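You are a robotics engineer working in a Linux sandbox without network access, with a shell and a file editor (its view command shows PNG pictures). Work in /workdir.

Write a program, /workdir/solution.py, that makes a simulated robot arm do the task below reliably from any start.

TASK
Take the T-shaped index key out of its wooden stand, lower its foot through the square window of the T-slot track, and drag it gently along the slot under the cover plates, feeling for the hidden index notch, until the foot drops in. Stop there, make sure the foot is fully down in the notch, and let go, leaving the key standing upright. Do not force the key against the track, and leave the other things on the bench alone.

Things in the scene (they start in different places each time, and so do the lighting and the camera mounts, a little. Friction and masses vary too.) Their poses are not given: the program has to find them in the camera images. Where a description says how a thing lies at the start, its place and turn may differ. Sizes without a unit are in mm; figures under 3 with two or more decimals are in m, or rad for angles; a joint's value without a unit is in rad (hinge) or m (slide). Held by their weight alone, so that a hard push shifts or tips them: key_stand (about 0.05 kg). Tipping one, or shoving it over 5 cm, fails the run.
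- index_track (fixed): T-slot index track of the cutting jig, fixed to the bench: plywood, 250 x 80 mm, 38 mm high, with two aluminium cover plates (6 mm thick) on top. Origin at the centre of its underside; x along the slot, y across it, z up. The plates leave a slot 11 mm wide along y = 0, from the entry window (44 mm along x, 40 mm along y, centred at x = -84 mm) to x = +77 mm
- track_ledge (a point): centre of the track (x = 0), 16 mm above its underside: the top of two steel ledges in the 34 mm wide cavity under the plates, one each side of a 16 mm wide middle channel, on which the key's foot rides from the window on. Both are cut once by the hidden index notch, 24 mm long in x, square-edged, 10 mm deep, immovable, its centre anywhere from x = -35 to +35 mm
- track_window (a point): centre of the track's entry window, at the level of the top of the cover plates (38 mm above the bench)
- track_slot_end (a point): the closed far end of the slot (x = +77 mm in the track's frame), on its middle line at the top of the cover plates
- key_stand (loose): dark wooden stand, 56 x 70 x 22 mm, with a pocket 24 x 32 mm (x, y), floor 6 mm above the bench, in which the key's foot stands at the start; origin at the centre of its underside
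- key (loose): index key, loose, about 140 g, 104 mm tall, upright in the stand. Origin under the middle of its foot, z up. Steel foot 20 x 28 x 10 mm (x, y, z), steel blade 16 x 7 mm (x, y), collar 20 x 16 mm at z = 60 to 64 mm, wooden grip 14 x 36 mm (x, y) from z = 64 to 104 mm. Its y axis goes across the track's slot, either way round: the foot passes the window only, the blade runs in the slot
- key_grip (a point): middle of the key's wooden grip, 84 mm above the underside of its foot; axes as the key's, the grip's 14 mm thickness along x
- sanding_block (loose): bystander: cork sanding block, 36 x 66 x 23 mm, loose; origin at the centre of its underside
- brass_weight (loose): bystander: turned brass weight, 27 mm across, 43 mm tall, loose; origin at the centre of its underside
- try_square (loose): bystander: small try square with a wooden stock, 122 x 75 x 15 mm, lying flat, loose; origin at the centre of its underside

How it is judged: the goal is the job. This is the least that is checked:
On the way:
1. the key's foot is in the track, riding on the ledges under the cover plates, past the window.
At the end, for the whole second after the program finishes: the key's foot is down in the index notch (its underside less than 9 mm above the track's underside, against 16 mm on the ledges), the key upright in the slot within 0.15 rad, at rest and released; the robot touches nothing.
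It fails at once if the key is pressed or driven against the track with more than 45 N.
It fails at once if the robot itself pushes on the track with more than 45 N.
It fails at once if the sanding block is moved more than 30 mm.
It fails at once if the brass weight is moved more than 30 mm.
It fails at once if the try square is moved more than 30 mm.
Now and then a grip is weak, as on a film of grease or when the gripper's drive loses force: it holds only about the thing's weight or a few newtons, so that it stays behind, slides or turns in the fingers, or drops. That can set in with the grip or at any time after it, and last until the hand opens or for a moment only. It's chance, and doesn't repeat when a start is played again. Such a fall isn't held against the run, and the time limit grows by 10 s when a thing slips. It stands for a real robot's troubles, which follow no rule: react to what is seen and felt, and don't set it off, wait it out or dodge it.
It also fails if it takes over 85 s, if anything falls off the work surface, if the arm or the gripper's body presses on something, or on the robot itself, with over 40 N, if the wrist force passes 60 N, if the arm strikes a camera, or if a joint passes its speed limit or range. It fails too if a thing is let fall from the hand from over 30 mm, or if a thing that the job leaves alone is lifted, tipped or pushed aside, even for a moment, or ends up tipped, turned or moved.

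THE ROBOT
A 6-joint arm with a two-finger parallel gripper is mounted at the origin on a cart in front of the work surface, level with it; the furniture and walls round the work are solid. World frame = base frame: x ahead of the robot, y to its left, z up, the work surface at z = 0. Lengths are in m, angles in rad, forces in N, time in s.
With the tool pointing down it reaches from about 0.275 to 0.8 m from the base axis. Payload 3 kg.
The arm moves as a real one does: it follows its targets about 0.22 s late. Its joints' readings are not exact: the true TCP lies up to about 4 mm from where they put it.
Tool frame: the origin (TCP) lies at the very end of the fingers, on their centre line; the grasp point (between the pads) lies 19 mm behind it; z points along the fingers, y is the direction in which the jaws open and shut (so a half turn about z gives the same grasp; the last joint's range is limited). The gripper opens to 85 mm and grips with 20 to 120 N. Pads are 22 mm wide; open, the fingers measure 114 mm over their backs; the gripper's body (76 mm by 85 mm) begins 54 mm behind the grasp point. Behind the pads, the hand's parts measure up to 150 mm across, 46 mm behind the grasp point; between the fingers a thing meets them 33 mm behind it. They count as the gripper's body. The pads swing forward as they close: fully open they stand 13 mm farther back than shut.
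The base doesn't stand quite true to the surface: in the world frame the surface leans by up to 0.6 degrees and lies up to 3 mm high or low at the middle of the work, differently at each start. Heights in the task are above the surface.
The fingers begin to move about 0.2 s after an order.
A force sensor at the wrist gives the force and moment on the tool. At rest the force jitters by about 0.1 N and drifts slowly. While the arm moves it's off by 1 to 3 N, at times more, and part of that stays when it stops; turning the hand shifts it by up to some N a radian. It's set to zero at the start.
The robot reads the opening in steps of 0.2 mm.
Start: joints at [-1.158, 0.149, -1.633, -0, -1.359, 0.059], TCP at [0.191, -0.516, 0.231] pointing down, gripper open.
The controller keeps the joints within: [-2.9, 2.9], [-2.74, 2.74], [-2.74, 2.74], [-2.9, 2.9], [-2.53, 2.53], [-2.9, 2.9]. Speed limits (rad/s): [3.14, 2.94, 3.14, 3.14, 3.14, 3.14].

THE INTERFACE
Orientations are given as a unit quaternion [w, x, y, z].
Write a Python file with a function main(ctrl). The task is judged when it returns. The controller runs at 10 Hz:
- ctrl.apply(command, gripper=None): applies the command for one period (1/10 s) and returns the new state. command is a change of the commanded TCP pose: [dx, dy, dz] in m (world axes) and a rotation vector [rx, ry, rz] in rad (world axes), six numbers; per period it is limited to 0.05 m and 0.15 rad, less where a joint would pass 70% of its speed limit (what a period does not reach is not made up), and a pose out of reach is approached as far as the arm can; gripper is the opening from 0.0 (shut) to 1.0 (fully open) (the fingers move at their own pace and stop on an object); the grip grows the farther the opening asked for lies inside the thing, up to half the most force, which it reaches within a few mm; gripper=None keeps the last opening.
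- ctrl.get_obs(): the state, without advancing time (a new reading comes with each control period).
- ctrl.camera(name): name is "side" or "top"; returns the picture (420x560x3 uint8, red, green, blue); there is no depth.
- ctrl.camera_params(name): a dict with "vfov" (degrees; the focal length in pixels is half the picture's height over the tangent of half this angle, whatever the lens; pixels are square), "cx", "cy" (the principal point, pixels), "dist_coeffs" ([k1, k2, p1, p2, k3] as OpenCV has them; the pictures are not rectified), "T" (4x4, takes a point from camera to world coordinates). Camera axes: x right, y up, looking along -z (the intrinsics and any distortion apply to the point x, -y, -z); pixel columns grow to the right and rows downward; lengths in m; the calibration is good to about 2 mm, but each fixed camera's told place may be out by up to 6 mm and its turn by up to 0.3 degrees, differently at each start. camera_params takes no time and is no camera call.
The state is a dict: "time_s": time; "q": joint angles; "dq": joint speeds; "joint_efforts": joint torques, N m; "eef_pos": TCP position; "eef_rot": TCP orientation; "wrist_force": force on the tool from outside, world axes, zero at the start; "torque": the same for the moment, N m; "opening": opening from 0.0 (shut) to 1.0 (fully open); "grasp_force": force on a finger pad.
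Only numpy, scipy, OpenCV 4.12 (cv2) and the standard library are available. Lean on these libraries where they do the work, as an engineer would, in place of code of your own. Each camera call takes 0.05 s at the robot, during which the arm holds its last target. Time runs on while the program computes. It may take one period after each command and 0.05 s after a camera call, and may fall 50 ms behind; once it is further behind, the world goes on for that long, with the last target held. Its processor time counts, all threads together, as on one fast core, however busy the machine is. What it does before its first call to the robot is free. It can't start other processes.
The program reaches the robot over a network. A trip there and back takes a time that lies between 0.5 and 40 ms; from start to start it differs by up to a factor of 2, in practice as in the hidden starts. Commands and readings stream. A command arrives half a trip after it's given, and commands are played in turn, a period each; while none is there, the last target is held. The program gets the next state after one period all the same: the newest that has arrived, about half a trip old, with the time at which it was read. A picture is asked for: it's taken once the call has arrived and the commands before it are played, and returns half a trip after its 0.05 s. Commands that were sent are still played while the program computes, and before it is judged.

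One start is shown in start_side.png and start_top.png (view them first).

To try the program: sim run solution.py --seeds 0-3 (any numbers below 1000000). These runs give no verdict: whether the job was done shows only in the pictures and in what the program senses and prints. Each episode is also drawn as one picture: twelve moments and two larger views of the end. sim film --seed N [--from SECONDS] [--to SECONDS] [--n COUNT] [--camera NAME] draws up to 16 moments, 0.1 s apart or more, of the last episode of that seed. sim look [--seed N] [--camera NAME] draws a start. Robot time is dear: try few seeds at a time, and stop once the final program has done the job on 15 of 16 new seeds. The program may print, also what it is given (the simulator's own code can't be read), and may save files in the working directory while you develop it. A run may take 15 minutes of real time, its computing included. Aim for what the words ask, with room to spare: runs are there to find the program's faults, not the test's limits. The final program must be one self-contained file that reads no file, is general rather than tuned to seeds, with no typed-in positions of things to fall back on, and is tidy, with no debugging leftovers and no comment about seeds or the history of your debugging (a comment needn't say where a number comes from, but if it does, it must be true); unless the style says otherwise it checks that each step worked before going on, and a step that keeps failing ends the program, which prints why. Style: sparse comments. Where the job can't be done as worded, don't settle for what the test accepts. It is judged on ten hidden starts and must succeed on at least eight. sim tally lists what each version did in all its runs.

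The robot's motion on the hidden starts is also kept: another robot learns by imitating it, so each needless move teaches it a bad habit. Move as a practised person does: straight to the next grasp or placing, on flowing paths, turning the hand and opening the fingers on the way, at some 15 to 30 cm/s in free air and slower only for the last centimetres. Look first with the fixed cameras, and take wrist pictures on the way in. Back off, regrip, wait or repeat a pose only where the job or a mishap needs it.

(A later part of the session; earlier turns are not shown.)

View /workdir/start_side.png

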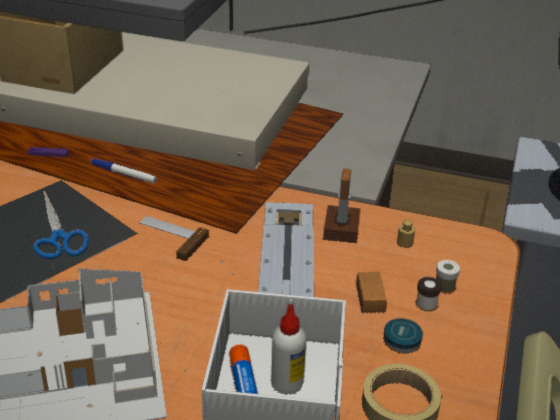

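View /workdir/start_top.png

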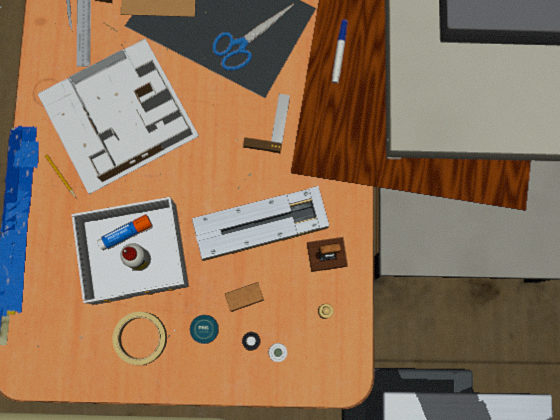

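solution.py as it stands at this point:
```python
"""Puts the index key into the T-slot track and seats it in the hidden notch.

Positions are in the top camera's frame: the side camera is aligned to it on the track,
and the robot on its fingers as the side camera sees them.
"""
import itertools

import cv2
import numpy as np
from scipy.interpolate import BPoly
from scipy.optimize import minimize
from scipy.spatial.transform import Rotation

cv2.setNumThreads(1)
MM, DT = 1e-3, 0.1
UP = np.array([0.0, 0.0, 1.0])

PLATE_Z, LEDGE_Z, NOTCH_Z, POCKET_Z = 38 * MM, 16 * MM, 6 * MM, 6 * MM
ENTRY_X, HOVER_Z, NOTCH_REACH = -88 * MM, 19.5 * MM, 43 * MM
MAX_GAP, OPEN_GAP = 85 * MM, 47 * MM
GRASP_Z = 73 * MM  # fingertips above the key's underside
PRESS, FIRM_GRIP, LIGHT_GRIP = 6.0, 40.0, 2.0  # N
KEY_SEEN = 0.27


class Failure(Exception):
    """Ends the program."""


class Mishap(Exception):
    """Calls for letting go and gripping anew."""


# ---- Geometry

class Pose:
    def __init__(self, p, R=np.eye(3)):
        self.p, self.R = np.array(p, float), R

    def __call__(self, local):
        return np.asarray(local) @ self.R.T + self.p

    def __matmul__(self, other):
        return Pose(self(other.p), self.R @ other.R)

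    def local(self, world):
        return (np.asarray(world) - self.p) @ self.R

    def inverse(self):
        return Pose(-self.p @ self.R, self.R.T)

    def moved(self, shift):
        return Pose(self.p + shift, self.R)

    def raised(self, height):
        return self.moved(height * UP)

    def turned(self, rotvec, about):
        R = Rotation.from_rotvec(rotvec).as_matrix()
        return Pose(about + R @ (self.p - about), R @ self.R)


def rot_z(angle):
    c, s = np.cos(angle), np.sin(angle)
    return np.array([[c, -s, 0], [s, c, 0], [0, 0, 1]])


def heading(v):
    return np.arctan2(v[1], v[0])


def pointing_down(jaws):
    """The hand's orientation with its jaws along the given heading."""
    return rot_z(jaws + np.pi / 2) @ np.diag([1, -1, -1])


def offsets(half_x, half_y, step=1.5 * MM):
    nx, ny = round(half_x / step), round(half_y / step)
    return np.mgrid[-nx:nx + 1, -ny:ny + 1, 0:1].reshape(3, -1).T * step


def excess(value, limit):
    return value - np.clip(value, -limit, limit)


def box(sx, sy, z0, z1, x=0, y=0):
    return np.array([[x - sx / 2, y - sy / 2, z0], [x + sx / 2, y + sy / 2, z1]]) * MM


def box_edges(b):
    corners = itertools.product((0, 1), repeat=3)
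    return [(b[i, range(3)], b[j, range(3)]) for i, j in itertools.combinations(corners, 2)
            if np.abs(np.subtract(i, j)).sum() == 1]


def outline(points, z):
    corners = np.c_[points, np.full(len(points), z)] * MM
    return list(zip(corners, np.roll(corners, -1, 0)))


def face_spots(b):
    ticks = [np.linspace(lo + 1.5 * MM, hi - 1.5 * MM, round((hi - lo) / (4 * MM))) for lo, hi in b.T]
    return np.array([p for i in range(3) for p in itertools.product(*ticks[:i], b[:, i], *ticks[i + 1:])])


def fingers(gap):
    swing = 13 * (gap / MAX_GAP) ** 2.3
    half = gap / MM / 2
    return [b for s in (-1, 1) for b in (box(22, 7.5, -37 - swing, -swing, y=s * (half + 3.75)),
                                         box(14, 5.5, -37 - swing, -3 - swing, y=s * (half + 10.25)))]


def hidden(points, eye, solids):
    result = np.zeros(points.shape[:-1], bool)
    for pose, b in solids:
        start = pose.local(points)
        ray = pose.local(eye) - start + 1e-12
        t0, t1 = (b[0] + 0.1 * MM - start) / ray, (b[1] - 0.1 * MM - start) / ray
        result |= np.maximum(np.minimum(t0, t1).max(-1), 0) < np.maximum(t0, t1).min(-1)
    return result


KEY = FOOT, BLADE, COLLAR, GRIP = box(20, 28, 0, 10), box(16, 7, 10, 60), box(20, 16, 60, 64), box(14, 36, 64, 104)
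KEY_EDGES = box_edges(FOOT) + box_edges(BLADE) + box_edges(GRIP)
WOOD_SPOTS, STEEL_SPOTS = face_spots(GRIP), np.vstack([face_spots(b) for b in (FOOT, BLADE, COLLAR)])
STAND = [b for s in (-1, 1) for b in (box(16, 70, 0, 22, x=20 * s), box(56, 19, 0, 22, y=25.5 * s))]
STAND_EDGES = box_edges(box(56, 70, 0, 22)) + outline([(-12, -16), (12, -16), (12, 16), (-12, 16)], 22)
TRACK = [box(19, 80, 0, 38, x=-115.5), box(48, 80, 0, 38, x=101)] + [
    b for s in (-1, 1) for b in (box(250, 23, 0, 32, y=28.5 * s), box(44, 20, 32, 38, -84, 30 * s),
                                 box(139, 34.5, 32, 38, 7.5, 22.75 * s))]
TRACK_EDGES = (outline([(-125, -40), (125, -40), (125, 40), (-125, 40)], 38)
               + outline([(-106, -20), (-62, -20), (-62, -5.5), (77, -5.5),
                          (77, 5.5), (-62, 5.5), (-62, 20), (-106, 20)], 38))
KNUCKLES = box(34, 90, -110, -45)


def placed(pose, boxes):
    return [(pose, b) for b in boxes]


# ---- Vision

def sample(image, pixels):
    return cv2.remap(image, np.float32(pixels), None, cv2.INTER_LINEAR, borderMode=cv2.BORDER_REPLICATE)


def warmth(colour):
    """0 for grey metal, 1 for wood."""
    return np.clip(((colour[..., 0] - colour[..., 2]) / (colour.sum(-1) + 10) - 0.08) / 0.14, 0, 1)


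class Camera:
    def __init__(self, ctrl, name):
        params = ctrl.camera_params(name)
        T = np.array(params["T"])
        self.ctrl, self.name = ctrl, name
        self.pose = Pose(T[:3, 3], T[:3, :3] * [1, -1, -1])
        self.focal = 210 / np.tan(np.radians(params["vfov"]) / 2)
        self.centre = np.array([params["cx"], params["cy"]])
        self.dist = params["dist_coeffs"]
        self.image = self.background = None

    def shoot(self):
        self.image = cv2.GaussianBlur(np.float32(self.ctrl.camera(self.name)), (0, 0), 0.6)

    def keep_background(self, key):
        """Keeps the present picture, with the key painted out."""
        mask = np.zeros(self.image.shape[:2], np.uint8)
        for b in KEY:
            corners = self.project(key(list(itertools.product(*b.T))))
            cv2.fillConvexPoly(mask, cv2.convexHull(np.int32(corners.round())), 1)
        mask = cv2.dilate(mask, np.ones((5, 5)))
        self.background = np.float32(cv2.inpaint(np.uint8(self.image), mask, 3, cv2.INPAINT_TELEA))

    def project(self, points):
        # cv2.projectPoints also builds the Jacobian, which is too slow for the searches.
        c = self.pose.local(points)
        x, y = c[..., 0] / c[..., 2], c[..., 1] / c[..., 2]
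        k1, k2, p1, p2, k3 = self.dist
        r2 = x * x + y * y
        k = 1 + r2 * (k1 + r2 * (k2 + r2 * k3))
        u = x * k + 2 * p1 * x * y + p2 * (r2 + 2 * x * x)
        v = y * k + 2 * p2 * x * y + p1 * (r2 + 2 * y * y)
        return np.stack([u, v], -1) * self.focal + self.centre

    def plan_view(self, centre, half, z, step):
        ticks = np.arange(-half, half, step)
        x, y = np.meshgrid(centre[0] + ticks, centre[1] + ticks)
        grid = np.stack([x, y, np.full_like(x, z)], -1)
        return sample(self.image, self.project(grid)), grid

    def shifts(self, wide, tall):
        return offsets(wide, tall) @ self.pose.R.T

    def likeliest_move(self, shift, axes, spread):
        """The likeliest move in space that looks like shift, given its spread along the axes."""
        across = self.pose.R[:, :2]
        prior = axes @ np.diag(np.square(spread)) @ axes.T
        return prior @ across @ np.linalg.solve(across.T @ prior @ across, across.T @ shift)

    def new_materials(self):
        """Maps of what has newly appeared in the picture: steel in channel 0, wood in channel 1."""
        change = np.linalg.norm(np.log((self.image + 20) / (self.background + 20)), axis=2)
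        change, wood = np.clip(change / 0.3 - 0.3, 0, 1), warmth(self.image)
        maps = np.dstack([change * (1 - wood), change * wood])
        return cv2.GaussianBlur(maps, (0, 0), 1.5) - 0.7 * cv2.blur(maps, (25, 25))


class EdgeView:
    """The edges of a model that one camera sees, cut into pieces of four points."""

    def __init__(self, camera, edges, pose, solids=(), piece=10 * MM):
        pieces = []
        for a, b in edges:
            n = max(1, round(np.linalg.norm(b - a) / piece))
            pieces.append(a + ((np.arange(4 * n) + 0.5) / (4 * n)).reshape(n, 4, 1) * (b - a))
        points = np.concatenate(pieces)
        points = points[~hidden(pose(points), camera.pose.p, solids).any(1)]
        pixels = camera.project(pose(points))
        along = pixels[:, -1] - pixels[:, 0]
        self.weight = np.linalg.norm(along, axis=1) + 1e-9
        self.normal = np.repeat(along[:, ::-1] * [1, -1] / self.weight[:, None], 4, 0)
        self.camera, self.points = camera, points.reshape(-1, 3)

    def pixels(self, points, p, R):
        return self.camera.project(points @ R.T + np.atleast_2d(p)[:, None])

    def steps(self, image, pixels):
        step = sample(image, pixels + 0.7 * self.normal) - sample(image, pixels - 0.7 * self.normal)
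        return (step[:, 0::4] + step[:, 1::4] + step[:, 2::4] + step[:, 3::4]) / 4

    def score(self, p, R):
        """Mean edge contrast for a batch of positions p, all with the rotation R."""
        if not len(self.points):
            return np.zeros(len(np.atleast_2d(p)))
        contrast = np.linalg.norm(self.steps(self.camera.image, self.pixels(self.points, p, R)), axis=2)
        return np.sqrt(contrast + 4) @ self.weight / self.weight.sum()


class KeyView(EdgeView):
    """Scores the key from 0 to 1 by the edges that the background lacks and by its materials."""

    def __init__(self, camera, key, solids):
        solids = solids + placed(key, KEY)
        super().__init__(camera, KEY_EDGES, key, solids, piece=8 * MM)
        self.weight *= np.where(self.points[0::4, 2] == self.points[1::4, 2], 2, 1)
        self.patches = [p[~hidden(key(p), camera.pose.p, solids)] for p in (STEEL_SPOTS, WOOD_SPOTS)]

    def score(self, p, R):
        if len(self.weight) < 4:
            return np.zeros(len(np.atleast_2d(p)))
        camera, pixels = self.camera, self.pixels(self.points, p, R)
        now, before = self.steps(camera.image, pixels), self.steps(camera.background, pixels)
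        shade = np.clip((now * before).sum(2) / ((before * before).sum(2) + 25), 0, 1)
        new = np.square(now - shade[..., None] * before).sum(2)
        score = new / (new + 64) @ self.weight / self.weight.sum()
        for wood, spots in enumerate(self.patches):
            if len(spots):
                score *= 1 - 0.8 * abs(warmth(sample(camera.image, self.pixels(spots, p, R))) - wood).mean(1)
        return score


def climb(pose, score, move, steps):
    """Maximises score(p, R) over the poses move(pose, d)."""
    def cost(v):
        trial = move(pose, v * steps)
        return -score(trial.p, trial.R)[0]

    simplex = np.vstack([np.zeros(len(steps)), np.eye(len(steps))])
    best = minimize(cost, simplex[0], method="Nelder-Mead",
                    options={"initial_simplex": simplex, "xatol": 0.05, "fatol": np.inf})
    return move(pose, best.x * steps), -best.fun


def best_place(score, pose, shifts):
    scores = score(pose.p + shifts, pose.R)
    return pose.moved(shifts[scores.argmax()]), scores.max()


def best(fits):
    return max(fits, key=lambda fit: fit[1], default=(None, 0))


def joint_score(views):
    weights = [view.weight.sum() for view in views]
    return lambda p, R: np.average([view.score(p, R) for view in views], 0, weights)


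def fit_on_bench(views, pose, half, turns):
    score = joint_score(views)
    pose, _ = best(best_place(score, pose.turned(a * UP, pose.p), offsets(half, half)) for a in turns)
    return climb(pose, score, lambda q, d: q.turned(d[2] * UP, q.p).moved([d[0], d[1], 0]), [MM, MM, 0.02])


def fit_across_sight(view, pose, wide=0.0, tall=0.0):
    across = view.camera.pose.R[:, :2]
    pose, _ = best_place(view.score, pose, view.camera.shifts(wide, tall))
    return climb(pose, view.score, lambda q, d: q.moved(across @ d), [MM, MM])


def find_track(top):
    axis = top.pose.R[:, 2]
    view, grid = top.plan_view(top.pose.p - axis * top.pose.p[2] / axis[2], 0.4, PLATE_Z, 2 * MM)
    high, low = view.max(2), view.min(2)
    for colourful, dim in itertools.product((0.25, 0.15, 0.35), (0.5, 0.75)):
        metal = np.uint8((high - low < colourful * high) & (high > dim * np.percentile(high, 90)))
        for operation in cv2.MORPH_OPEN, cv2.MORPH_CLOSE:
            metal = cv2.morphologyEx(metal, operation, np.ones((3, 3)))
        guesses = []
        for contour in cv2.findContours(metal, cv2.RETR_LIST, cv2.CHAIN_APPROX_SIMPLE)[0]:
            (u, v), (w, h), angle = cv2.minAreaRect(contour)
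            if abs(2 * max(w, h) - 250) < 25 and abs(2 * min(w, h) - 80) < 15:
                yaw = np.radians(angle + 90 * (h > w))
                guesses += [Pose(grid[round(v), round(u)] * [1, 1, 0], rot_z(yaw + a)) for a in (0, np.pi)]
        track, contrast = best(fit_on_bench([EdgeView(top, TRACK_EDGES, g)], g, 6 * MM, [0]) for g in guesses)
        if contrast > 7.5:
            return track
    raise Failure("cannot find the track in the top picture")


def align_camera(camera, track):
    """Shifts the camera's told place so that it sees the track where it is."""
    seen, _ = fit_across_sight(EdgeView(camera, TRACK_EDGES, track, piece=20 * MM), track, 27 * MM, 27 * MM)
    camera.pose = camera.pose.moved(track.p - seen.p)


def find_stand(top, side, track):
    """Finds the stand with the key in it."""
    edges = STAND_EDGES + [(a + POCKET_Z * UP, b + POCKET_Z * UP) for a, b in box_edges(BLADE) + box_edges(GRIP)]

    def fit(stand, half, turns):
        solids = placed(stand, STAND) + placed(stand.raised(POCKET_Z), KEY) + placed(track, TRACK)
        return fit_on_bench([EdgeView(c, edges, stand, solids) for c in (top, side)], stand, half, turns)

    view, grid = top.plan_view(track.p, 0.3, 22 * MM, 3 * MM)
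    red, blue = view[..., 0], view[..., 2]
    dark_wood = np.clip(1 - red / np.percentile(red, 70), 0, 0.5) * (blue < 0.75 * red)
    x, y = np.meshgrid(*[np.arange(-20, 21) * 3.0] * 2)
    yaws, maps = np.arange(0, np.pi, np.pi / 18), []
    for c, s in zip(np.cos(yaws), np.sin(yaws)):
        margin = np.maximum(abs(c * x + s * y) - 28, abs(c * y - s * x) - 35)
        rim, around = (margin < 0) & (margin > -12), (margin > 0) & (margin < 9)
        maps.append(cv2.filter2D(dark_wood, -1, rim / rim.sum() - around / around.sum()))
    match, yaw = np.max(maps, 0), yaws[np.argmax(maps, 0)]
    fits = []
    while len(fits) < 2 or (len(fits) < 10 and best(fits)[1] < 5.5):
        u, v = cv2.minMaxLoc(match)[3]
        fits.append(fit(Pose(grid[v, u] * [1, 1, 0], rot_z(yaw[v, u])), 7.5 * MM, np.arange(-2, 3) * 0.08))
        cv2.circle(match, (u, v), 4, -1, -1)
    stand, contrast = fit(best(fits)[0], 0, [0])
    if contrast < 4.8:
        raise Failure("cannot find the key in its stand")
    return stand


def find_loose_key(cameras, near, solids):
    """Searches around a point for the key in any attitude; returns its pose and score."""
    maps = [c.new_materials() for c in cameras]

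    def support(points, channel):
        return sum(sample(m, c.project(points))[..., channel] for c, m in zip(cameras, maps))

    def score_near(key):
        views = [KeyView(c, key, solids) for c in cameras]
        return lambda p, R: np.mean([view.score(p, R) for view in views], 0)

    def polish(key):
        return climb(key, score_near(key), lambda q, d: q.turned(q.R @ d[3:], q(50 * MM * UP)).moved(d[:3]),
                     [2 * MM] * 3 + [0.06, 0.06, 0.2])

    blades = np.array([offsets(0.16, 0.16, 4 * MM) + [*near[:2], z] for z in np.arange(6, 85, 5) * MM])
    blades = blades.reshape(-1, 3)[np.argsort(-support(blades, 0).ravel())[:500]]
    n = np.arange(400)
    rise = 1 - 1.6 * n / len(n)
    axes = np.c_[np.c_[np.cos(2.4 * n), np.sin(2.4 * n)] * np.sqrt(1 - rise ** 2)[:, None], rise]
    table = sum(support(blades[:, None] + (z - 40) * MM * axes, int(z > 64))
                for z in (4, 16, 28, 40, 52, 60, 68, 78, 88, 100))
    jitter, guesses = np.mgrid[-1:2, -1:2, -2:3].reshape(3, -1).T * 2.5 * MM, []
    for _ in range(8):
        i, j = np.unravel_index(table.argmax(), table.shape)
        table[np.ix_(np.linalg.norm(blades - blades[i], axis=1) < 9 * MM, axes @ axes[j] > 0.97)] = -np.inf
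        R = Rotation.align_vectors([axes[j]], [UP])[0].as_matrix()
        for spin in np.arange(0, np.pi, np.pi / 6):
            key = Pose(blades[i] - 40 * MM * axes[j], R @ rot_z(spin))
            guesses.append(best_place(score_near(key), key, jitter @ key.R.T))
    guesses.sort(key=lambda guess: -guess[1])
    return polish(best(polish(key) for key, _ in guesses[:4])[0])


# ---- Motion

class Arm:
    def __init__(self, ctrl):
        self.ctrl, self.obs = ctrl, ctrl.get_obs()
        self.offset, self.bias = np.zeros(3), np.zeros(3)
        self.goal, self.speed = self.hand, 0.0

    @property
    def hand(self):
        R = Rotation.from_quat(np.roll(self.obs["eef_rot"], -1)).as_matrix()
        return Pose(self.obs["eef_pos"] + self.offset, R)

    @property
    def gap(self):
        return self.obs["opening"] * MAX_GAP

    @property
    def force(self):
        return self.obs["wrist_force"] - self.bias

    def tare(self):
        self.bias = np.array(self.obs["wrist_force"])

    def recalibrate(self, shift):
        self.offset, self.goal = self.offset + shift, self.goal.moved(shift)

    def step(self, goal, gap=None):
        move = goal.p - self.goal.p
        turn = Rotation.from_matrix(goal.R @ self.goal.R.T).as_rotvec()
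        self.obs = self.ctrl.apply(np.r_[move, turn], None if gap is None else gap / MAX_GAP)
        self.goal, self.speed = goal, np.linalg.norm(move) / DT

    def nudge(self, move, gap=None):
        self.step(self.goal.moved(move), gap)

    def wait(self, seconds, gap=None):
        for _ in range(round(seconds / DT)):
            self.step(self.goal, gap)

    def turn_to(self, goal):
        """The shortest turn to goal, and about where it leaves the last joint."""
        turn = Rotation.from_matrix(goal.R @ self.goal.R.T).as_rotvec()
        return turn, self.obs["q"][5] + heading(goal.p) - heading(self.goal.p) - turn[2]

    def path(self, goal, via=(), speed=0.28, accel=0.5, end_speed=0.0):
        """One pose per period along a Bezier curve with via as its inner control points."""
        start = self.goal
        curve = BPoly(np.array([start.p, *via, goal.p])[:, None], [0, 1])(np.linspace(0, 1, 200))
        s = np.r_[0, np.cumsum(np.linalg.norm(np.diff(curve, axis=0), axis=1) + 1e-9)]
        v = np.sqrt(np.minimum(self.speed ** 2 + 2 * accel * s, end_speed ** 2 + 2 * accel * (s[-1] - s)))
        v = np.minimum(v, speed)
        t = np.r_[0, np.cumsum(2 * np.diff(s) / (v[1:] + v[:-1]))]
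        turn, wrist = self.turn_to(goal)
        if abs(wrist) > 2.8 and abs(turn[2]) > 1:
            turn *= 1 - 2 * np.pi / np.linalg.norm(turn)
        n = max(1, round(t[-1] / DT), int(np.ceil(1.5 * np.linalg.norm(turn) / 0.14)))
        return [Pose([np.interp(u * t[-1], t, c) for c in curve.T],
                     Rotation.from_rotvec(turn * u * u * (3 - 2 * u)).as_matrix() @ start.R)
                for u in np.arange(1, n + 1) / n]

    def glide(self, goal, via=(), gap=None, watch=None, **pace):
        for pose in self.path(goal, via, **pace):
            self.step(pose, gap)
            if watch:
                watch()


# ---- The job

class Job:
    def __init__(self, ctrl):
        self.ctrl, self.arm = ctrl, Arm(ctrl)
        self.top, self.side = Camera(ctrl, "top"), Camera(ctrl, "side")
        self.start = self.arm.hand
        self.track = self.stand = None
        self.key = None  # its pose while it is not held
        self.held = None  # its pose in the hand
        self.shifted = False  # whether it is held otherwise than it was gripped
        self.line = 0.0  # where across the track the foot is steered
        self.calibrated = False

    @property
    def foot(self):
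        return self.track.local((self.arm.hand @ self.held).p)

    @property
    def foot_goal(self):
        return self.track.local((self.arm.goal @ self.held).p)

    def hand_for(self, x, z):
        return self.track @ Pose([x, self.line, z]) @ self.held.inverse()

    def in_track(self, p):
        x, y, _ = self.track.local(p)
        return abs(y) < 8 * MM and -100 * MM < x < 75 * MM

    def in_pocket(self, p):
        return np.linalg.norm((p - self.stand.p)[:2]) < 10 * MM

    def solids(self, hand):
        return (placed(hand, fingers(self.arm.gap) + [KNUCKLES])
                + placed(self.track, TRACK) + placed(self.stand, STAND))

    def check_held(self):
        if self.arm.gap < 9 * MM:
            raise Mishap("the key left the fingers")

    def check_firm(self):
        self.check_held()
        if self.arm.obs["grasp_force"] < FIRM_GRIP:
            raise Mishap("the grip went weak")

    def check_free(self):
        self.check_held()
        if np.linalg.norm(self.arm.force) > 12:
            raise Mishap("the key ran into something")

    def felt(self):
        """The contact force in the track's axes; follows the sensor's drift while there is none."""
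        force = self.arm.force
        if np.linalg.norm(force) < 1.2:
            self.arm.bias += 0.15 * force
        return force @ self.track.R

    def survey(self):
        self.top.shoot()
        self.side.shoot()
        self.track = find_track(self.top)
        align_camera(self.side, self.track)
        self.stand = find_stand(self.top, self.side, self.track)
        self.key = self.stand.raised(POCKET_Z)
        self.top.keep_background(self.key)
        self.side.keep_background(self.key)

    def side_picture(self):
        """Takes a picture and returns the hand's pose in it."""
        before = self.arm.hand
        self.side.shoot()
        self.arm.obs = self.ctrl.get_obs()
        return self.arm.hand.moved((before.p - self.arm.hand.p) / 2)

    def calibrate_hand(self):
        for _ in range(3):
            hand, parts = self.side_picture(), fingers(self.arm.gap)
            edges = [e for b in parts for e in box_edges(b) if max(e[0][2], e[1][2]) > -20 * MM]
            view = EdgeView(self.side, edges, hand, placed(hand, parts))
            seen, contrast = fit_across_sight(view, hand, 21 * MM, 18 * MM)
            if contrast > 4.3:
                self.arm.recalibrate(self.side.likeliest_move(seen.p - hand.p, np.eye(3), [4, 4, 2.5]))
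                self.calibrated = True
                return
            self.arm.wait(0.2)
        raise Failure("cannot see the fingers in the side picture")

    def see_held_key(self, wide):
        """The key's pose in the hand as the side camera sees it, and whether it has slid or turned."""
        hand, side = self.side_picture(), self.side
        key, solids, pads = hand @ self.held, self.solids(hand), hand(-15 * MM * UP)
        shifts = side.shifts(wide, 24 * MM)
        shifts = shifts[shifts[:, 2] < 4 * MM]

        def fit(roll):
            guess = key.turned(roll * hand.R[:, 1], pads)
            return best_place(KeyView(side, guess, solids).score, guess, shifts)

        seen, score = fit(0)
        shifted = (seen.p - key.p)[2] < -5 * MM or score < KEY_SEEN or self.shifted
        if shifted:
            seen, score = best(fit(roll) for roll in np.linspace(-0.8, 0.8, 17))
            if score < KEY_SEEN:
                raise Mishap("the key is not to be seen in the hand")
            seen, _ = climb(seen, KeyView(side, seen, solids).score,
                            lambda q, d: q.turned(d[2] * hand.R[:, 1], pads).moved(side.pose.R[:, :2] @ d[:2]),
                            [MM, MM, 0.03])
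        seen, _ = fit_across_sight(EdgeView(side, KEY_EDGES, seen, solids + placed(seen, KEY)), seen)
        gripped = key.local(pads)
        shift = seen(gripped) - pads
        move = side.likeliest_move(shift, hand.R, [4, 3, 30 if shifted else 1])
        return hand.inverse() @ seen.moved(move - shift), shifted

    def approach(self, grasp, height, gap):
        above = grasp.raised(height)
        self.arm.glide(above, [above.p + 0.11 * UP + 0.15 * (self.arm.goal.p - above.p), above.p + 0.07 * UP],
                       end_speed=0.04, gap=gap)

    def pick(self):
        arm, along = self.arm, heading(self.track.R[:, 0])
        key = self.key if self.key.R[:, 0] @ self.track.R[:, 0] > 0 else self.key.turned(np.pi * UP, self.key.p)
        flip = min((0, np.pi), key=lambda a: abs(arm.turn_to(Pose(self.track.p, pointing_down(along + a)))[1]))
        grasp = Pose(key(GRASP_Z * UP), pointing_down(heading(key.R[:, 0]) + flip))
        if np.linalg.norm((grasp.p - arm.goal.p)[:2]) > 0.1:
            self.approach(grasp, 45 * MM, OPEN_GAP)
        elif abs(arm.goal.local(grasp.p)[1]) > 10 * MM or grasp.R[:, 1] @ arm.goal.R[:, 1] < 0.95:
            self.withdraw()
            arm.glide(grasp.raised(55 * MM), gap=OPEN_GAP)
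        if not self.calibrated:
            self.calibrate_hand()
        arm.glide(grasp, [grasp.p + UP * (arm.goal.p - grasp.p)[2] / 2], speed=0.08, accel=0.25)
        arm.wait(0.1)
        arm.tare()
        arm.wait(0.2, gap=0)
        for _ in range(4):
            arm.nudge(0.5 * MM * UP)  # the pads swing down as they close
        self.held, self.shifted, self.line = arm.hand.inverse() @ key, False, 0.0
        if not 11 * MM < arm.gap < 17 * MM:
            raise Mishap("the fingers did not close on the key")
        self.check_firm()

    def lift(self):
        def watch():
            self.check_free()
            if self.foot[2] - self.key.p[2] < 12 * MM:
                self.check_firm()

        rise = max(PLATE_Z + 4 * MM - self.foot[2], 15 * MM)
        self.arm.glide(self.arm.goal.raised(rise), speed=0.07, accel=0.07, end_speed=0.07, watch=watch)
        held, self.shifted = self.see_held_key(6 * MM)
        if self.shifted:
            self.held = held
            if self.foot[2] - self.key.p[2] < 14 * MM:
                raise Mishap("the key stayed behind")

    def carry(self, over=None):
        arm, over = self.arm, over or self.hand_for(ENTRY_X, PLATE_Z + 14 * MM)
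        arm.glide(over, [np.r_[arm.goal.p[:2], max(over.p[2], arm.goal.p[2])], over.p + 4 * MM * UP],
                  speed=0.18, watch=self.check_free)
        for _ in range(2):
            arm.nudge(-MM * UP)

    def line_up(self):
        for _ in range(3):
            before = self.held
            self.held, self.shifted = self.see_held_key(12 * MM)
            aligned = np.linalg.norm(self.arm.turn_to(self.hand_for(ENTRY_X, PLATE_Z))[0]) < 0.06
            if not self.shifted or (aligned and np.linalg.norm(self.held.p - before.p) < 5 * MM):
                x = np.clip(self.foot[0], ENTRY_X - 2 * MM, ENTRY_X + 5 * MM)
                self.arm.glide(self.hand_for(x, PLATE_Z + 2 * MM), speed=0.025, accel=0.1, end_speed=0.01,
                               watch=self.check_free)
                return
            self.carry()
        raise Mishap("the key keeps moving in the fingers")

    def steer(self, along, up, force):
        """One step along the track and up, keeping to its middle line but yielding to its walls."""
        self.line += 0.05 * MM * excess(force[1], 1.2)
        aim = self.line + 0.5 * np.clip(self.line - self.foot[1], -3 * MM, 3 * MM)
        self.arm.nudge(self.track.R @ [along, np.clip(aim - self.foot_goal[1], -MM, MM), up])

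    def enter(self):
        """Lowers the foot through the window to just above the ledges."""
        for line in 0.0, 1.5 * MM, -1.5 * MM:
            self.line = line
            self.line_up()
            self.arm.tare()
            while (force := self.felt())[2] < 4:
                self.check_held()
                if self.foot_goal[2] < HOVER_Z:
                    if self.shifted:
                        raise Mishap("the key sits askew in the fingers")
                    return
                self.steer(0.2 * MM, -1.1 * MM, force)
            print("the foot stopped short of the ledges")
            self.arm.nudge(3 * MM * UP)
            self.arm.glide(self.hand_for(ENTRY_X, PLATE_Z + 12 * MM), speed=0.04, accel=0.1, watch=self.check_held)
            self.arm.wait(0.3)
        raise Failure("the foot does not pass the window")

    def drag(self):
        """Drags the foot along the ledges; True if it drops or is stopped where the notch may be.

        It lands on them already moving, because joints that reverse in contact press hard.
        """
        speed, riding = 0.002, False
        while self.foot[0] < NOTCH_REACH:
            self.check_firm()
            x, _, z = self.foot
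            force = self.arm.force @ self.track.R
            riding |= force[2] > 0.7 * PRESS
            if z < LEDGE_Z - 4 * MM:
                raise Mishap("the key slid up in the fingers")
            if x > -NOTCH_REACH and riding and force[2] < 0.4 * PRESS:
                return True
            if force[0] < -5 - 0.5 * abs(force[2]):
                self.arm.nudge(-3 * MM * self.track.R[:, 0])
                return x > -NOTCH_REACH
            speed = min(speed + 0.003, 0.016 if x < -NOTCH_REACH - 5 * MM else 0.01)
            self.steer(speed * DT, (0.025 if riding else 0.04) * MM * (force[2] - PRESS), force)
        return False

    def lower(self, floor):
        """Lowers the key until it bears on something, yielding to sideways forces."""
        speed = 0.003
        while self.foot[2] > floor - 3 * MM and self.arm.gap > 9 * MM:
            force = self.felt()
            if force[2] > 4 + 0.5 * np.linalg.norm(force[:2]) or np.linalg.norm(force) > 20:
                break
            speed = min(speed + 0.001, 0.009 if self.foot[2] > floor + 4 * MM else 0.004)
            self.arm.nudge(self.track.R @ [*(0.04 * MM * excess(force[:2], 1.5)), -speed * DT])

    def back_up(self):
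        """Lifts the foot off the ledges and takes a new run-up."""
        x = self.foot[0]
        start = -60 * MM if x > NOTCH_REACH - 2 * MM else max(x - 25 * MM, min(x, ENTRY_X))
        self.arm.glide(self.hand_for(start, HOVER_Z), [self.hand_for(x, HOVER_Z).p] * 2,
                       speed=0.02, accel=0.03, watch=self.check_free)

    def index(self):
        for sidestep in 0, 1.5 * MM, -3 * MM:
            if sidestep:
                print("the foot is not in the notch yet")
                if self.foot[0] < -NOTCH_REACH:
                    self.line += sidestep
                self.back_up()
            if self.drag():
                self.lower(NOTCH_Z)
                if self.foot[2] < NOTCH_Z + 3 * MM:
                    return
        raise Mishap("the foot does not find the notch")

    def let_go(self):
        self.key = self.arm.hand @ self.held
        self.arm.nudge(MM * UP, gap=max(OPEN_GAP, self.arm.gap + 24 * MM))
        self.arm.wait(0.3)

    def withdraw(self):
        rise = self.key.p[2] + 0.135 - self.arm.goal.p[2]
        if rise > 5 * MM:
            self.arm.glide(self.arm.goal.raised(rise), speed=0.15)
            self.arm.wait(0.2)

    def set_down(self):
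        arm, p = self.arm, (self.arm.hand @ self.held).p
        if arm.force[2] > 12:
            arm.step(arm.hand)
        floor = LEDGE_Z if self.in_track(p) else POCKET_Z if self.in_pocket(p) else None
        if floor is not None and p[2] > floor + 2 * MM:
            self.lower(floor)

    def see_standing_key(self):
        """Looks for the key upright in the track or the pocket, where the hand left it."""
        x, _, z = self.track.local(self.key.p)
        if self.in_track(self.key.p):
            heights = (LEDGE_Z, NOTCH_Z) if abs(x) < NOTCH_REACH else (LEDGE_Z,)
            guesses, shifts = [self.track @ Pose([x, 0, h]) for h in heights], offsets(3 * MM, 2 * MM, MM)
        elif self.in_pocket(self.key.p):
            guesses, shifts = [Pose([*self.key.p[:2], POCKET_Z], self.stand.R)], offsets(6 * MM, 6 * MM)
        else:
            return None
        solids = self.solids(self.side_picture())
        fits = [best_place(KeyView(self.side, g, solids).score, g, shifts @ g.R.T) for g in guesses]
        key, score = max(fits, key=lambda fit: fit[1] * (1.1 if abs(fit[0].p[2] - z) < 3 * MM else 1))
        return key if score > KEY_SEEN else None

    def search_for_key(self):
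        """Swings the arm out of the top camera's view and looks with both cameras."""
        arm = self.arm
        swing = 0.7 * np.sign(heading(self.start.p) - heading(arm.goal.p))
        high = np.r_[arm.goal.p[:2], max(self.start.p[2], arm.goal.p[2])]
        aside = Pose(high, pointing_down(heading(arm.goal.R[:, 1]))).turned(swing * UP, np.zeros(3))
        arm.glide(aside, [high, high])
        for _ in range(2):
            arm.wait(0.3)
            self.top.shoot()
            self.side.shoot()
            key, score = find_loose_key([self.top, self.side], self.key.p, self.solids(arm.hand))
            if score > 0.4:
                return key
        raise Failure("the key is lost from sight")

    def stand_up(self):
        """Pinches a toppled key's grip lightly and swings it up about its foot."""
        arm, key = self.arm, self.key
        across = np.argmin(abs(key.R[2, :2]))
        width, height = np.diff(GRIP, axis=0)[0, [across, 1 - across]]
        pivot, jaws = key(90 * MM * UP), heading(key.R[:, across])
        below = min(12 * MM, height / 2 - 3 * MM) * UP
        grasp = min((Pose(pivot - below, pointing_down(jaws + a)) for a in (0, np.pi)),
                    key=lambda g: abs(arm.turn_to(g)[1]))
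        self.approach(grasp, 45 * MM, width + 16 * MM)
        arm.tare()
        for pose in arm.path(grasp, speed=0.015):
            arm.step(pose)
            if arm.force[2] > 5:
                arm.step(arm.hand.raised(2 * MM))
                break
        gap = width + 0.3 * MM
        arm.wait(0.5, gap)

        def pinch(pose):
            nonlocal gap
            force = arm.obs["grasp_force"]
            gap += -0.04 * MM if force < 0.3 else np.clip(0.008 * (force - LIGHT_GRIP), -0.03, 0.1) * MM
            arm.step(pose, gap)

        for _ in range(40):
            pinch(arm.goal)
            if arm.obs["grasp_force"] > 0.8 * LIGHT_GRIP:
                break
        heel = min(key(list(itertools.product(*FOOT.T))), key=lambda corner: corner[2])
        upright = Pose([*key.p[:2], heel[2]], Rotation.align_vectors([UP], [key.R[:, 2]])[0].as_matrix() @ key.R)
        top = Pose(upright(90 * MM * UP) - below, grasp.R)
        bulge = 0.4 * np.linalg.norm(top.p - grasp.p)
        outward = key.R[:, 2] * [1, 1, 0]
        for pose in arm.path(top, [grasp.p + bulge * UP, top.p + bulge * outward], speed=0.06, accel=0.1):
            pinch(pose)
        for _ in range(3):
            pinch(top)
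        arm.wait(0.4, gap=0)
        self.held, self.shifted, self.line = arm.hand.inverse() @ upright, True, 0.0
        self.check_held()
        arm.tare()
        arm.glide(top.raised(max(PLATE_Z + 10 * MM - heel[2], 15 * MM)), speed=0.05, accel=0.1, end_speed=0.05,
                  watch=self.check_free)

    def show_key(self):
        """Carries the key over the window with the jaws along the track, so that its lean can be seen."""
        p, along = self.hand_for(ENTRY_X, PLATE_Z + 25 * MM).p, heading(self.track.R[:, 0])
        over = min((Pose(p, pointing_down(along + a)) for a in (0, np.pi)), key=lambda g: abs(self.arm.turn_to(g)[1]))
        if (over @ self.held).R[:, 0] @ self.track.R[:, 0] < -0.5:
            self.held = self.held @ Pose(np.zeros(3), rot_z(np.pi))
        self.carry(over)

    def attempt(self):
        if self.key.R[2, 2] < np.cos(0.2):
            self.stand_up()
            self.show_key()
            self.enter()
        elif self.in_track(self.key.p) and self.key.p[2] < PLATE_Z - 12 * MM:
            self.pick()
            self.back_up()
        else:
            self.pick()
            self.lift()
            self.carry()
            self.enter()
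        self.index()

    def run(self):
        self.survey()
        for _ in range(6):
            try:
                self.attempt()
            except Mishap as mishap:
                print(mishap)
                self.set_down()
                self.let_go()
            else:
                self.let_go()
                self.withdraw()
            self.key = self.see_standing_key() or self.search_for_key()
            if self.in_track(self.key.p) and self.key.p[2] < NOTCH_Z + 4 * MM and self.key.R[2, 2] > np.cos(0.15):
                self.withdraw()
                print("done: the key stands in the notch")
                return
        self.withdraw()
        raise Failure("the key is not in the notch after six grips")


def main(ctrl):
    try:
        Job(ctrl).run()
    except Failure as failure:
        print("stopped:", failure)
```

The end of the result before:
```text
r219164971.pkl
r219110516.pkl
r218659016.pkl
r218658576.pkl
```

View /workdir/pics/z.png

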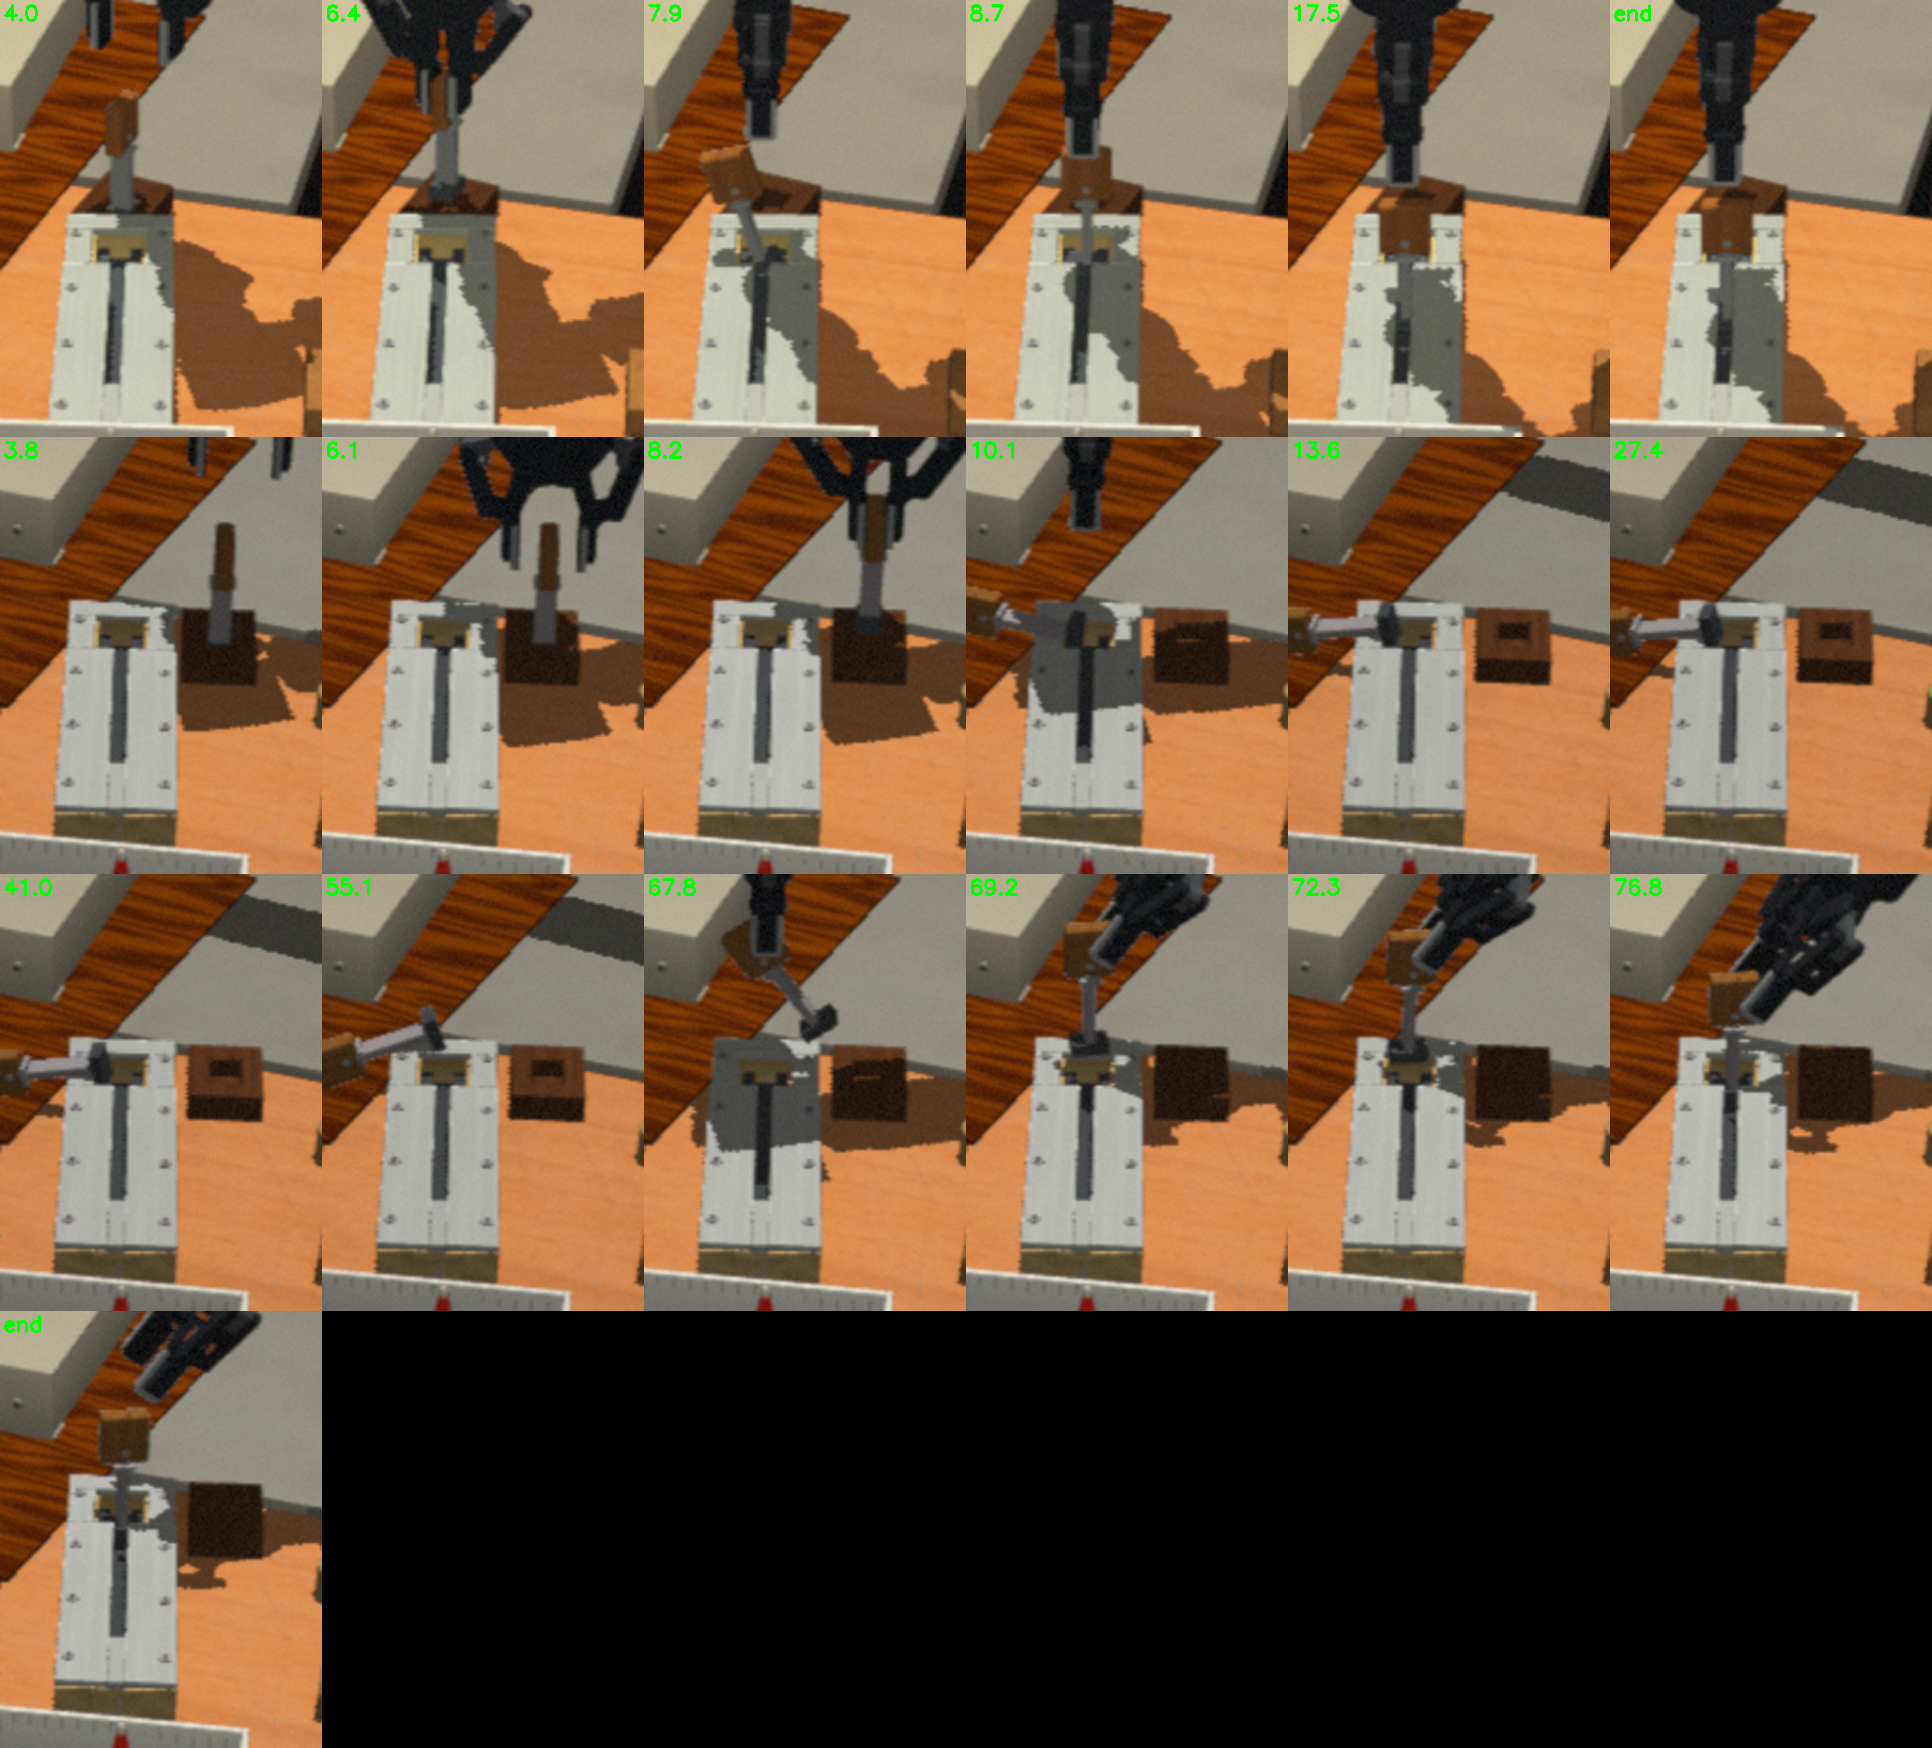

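```bash
cd /workdir; python3 - <<'E'
s=open('solution.py').read()
i=s.index("    def stand_up");j=s.index("    def show_key")
s=s[:i]+'''    def stand_up(self):
        """Pinches a toppled key's grip lightly and swings it up about its foot."""
        arm, key = self.arm, self.key
        across = np.argmin(abs(key.R[2, :2]))
        width, height = (GRIP[1] - GRIP[0])[[across, 1 - across]]
        pivot, depth = 93 * MM * UP, min(10 * MM, height / 2 - 3 * MM)
        grasp = arm.facing(key(pivot) - depth * UP, heading(key.R[:, across]))
        self.approach(grasp, depth + height / 2 + 10 * MM, width + 16 * MM)
        arm.tare()
        for pose in arm.path(grasp, speed=0.015):
            arm.step(pose)
            if arm.force[2] > 6:
                arm.step(arm.hand.raised(2 * MM))
                break
        arm.wait(0.6, gap=width - 0.6 * MM)

        heel = min(key(list(itertools.product(*FOOT.T)))[:, 2])
        upright = Pose([*key.p[:2], heel], Rotation.align_vectors([UP], [key.R[:, 2]])[0].as_matrix() @ key.R)
        top = Pose(upright(pivot) - depth * UP, grasp.R)
        bulge = 0.4 * np.linalg.norm(top.p - grasp.p)
        swing = arm.path(top, [grasp.p + bulge * UP, top.p + bulge * key.R[:, 2] * [1, 1, 0]], speed=0.06, accel=0.1)
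        squeeze = 0.25 * MM
        for pose in swing + [top] * 3:
            arm.step(pose, width - squeeze)
            squeeze += 0.005 * MM * np.clip(LIGHT_GRIP - arm.obs["grasp_force"], -4, 4)
            squeeze = max(squeeze, 0.07 * MM)
        arm.wait(0.4, gap=0)
        self.held, self.shifted, self.line = arm.hand.inverse() @ upright, True, 0.0
        self.check_held()
        arm.tare()
        arm.glide(top.raised(max(PLATE_Z + 10 * MM - heel, 15 * MM)), speed=0.05, accel=0.1, end_speed=0.05,
                  watch=self.check_free)

'''+s[j:]
s=s.replace('''        p, along = self.hand_for(ENTRY_X, PLATE_Z + 25 * MM).p, heading(self.track.R[:, 0])
        over = min((Pose(p, pointing_down(along + a)) for a in (0, np.pi)), key=lambda g: abs(self.arm.turn_to(g)[1]))
''','''        over = self.arm.facing(self.hand_for(ENTRY_X, PLATE_Z + 22 * MM).p, heading(self.track.R[:, 0]))
''')
s=s.replace('''    def path(self, goal''','''    def facing(self, p, jaws):
        """Of the two downward poses with the jaws along a heading, the one that suits the last joint."""
        poses = [Pose(p, pointing_down(jaws + a)) for a in (0, np.pi)]
        return min(poses, key=lambda pose: abs(self.turn_to(pose)[1]))

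    def path(self, goal''')
s=s.replace('''        arm, along = self.arm, heading(self.track.R[:, 0])
        key = self.key if self.key.R[:, 0] @ self.track.R[:, 0] > 0 else self.key.turned(np.pi * UP, self.key.p)
        flip = min((0, np.pi), key=lambda a: abs(arm.turn_to(Pose(self.track.p, pointing_down(along + a)))[1]))
        grasp = Pose(key(GRASP_Z * UP), pointing_down(heading(key.R[:, 0]) + flip))
''','''        arm, along = self.arm, heading(self.track.R[:, 0])
        skew = (heading(self.key.R[:, 0]) - along + np.pi / 2) % np.pi - np.pi / 2
        key = Pose(self.key(GRASP_Z * UP) - GRASP_Z * UP, rot_z(along + skew))
        grasp = Pose(key(GRASP_Z * UP), rot_z(skew) @ arm.facing(self.track.p, along).R)
''')
s=s.replace("np.linspace(-0.8, 0.8, 17)","np.linspace(-0.9, 0.9, 19)")
s=s.replace('''        for _ in range(6):
            try:''','''        for _ in range(6):
            if self.arm.obs["time_s"] > 82:
                break
            try:''').replace('"the key is not in the notch after six grips"','"out of tries or time, with the key not in the notch"')
open('solution.py','w').write(s)
E
(cat solution.py rec.py hook_drop.py; echo "PHASE='carry';AT=[2,3,5,9,11,13];DUR=5;GAP=14.3") > dev2.py; sim run dev2.py --seeds 2-5
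```

```text
seed 2: ran (61.72 s, 4.26 s of it while the program computed)
  peaks (forces smoothed over 0.04 s; joint_speed as a share of its limit): {'wrist_N': 24.18, 'joint_speed': 0.37}
  printed:
    data/r219306600.pkl
    4.0 calibrate_hand [ 7.  -4.5  3.6]
    6.5 see_held_key [-111.1  -79.8   33. ] z[ 0. -0.  1.] -> [-109.5  -78.3   32.8] z[ 0. -0.  1.] False
    7.3 HOOK carry 9 [-0.09844104 -0.05430795  0.05564943]
    8.7 see_held_key [-85.5  -2.2  57.6] z[-0.  0.  1.] -> [-81.7 -22.5  38.6] z[-0.    0.1   0.99] True
    8.8 the key ran into something
    9.3 see_standing_key None
    12.8 search_for_key [-76.7  -9.3  43.9] z[-0.12  0.99 -0.07]
    22.0 the key ran into something
    22.4 see_standing_key None
    26.0 search_for_key [-85.1  14.3  48.7] z[ 0.04  0.95 -0.3 ]
    35.0 see_held_key [-87.3   0.1  62.3] z[-0.  0.  1.] -> [-92.6 -21.9  43. ] z[-0.    0.39  0.92] True
    36.1 see_held_key [-89.7  -4.3  50. ] z[0.   0.03 1.  ] -> [-89.9 -12.8  51.3] z[0.  0.1 1. ] True
    36.9 see_held_key [-88.4  -1.6  51. ] z[0.   0.01 1.  ] -> [-88.3  -2.7  51.7] z[0.   0.01 1.  ] True
    39.1 the foot stopped short of the ledges
    40.8 see_held_key [-86.8   1.4  50.3] z[-0. -0.  1.] -> [-87.    1.3  50. ] z[-0.    0.01  1.  ] True
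    43.0 the foot stopped short of the ledges
    44.6 see_held_key [-87.4   2.3  50.2] z[-0. -0.  1.] -> [-87.2   2.4  50. ] z[-0. -0.  1.] True
    47.1 the key sits askew in the fingers
    49.5 see_standing_key [-80.7  -1.   16. ] z[0. 0. 1.]
    59.0 index [-20.   -0.9   5.8]
    60.3 see_standing_key [-18.   1.   6.] z[0. 0. 1.]
    60.3 done: the key stands in the notch
seed 3: ran (75.49 s, 7.24 s of it while the program computed)
  peaks (forces smoothed over 0.04 s; joint_speed as a share of its limit): {'wrist_N': 6.35, 'joint_speed': 0.42}
  printed:
    data/r219309386.pkl
    3.8 calibrate_hand [ 2.  -9.8  5.8]
    6.3 see_held_key [-107.6   75.2   32.5] z[ 0. -0.  1.] -> [-110.9   74.6   32.8] z[ 0. -0.  1.] False
    7.5 HOOK carry 13 [-0.09319151  0.01941039  0.05910345]
    8.6 see_held_key [-87.   -0.8  56.1] z[-0.    0.01  1.  ] -> [-87.   22.5  31.2] z[-0.   -0.29  0.96] True
    8.7 the key left the fingers
    9.1 see_standing_key None
    12.9 search_for_key [-24.6 -60.4  14.7] z[-0.78 -0.62  0.06]
    20.7 the key left the fingers
    21.1 see_standing_key None
    25.3 search_for_key [-25.1 -60.9  15. ] z[-0.74 -0.67  0.06]
    33.0 the key left the fingers
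    33.4 see_standing_key None
    37.4 search_for_key [-25.5 -61.9  14.6] z[-0.7  -0.71  0.06]
    45.1 the key left the fingers
    45.5 see_standing_key None
    49.6 search_for_key [-25.3 -63.1  14.6] z[-0.67 -0.74  0.06]
    57.4 the key left the fingers
    57.8 see_standing_key None
    61.8 search_for_key [-24.6 -65.1  15.2] z[-0.66 -0.75  0.04]
    69.7 the key left the fingers
    70.1 see_standing_key None
    74.1 search_for_key [-22.9 -66.5  15.1] z[-0.65 -0.76  0.05]
    74.1 stopped: out of tries or time, with the key not in the notch
seed 4: ran (46.95 s, 2.52 s of it while the program computed)
  peaks (forces smoothed over 0.04 s; joint_speed as a share of its limit): {'wrist_N': 25.54, 'joint_speed': 0.38}
  printed:
    data/r219292875.pkl
    3.9 calibrate_hand [-3.4 -1.3  0.2]
    6.3 see_held_key [-165.2   -3.3   32.2] z[ 0. -0.  1.] -> [-167.2   -4.9   32.5] z[ 0. -0.  1.] False
    7.5 HOOK carry 13 [-0.09962582 -0.00266152  0.0594932 ]
    8.3 the key is not to be seen in the hand
    9.1 see_standing_key None
    12.9 search_for_key [-81.2  14.1  50.7] z[ 0.04  0.95 -0.31]
    23.0 see_held_key [-87.4  -0.4  62.8] z[-0.  0.  1.] -> [-87.5 -22.9  62. ] z[-0.    0.24  0.97] True
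    23.9 see_held_key [-90.2  -5.1  51.5] z[0.01 0.03 1.  ] -> [-92.6  -6.8  50.5] z[0.01 0.17 0.99] True
    24.8 see_held_key [-88.6  -1.   51.1] z[0.   0.01 1.  ] -> [-88.6  -1.4  50.3] z[0.   0.02 1.  ] True
    27.2 the key sits askew in the fingers
    29.2 see_standing_key [-81.6   0.   16. ] z[0. 0. 1.]
    35.2 the grip went weak
    35.7 see_standing_key [-37.9  -2.   16. ] z[0. 0. 1.]
    44.2 index [-19.5   0.2   5.9]
    45.5 see_standing_key [-22.5   1.    6. ] z[0. 0. 1.]
    45.5 done: the key stands in the notch
seed 5: ran (58.52 s, 3.68 s of it while the program computed)
  peaks (forces smoothed over 0.04 s; joint_speed as a share of its limit): {'wrist_N': 18.27, 'joint_speed': 0.61}
  printed:
    data/r219297939.pkl
    3.8 calibrate_hand [ 1.4 -4.7  2.8]
    6.3 see_held_key [-152.8   70.4   33.6] z[-0. -0.  1.] -> [-152.8   73.    33.4] z[-0. -0.  1.] False
    7.1 HOOK carry 9 [-0.12369367  0.03928975  0.0571706 ]
    8.4 see_held_key [-85.9  -1.2  57.7] z[-0.01  0.01  1.  ] -> [-84.3  15.2  39. ] z[-0.   -0.28  0.96] True
    8.5 the key ran into something
    9.0 see_standing_key None
    12.7 search_for_key [-116.4  -38.5   51.1] z[ 0.53 -0.77 -0.36]
    20.8 the key left the fingers
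    21.2 see_standing_key None
    25.0 search_for_key [-116.   -34.8   49.2] z[ 0.51 -0.78 -0.37]
    35.1 see_held_key [-86.2  -3.7  63.9] z[-0.  0.  1.] -> [-85.   31.6  68. ] z[ 0.01 -0.45  0.89] True
    37.7 see_held_key [-86.    3.1  51.9] z[0. 0. 1.] -> [-96.8  -1.1  49.4] z[0.12 0.03 0.99] True
    38.5 see_held_key [-88.3  -5.   54.8] z[0.01 0.01 1.  ] -> [-88.2  -4.4  55.5] z[0.   0.01 1.  ] True
    40.9 the key sits askew in the fingers
    43.0 see_standing_key [-84.1  -1.   16. ] z[0. 0. 1.]
    55.8 index [-12.   -0.6   6.6]
    57.1 see_standing_key [-12.  -2.   6.] z[0. 0. 1.]
    57.1 done: the key stands in the notch
seed 2 drawn, picture: /workdir/pics/film_41_2.png
seed 3 drawn, picture: /workdir/pics/film_41_3.png
seed 4 drawn, picture: /workdir/pics/film_41_4.png
seed 5 drawn, picture: /workdir/pics/film_41_5.png
4 run
```

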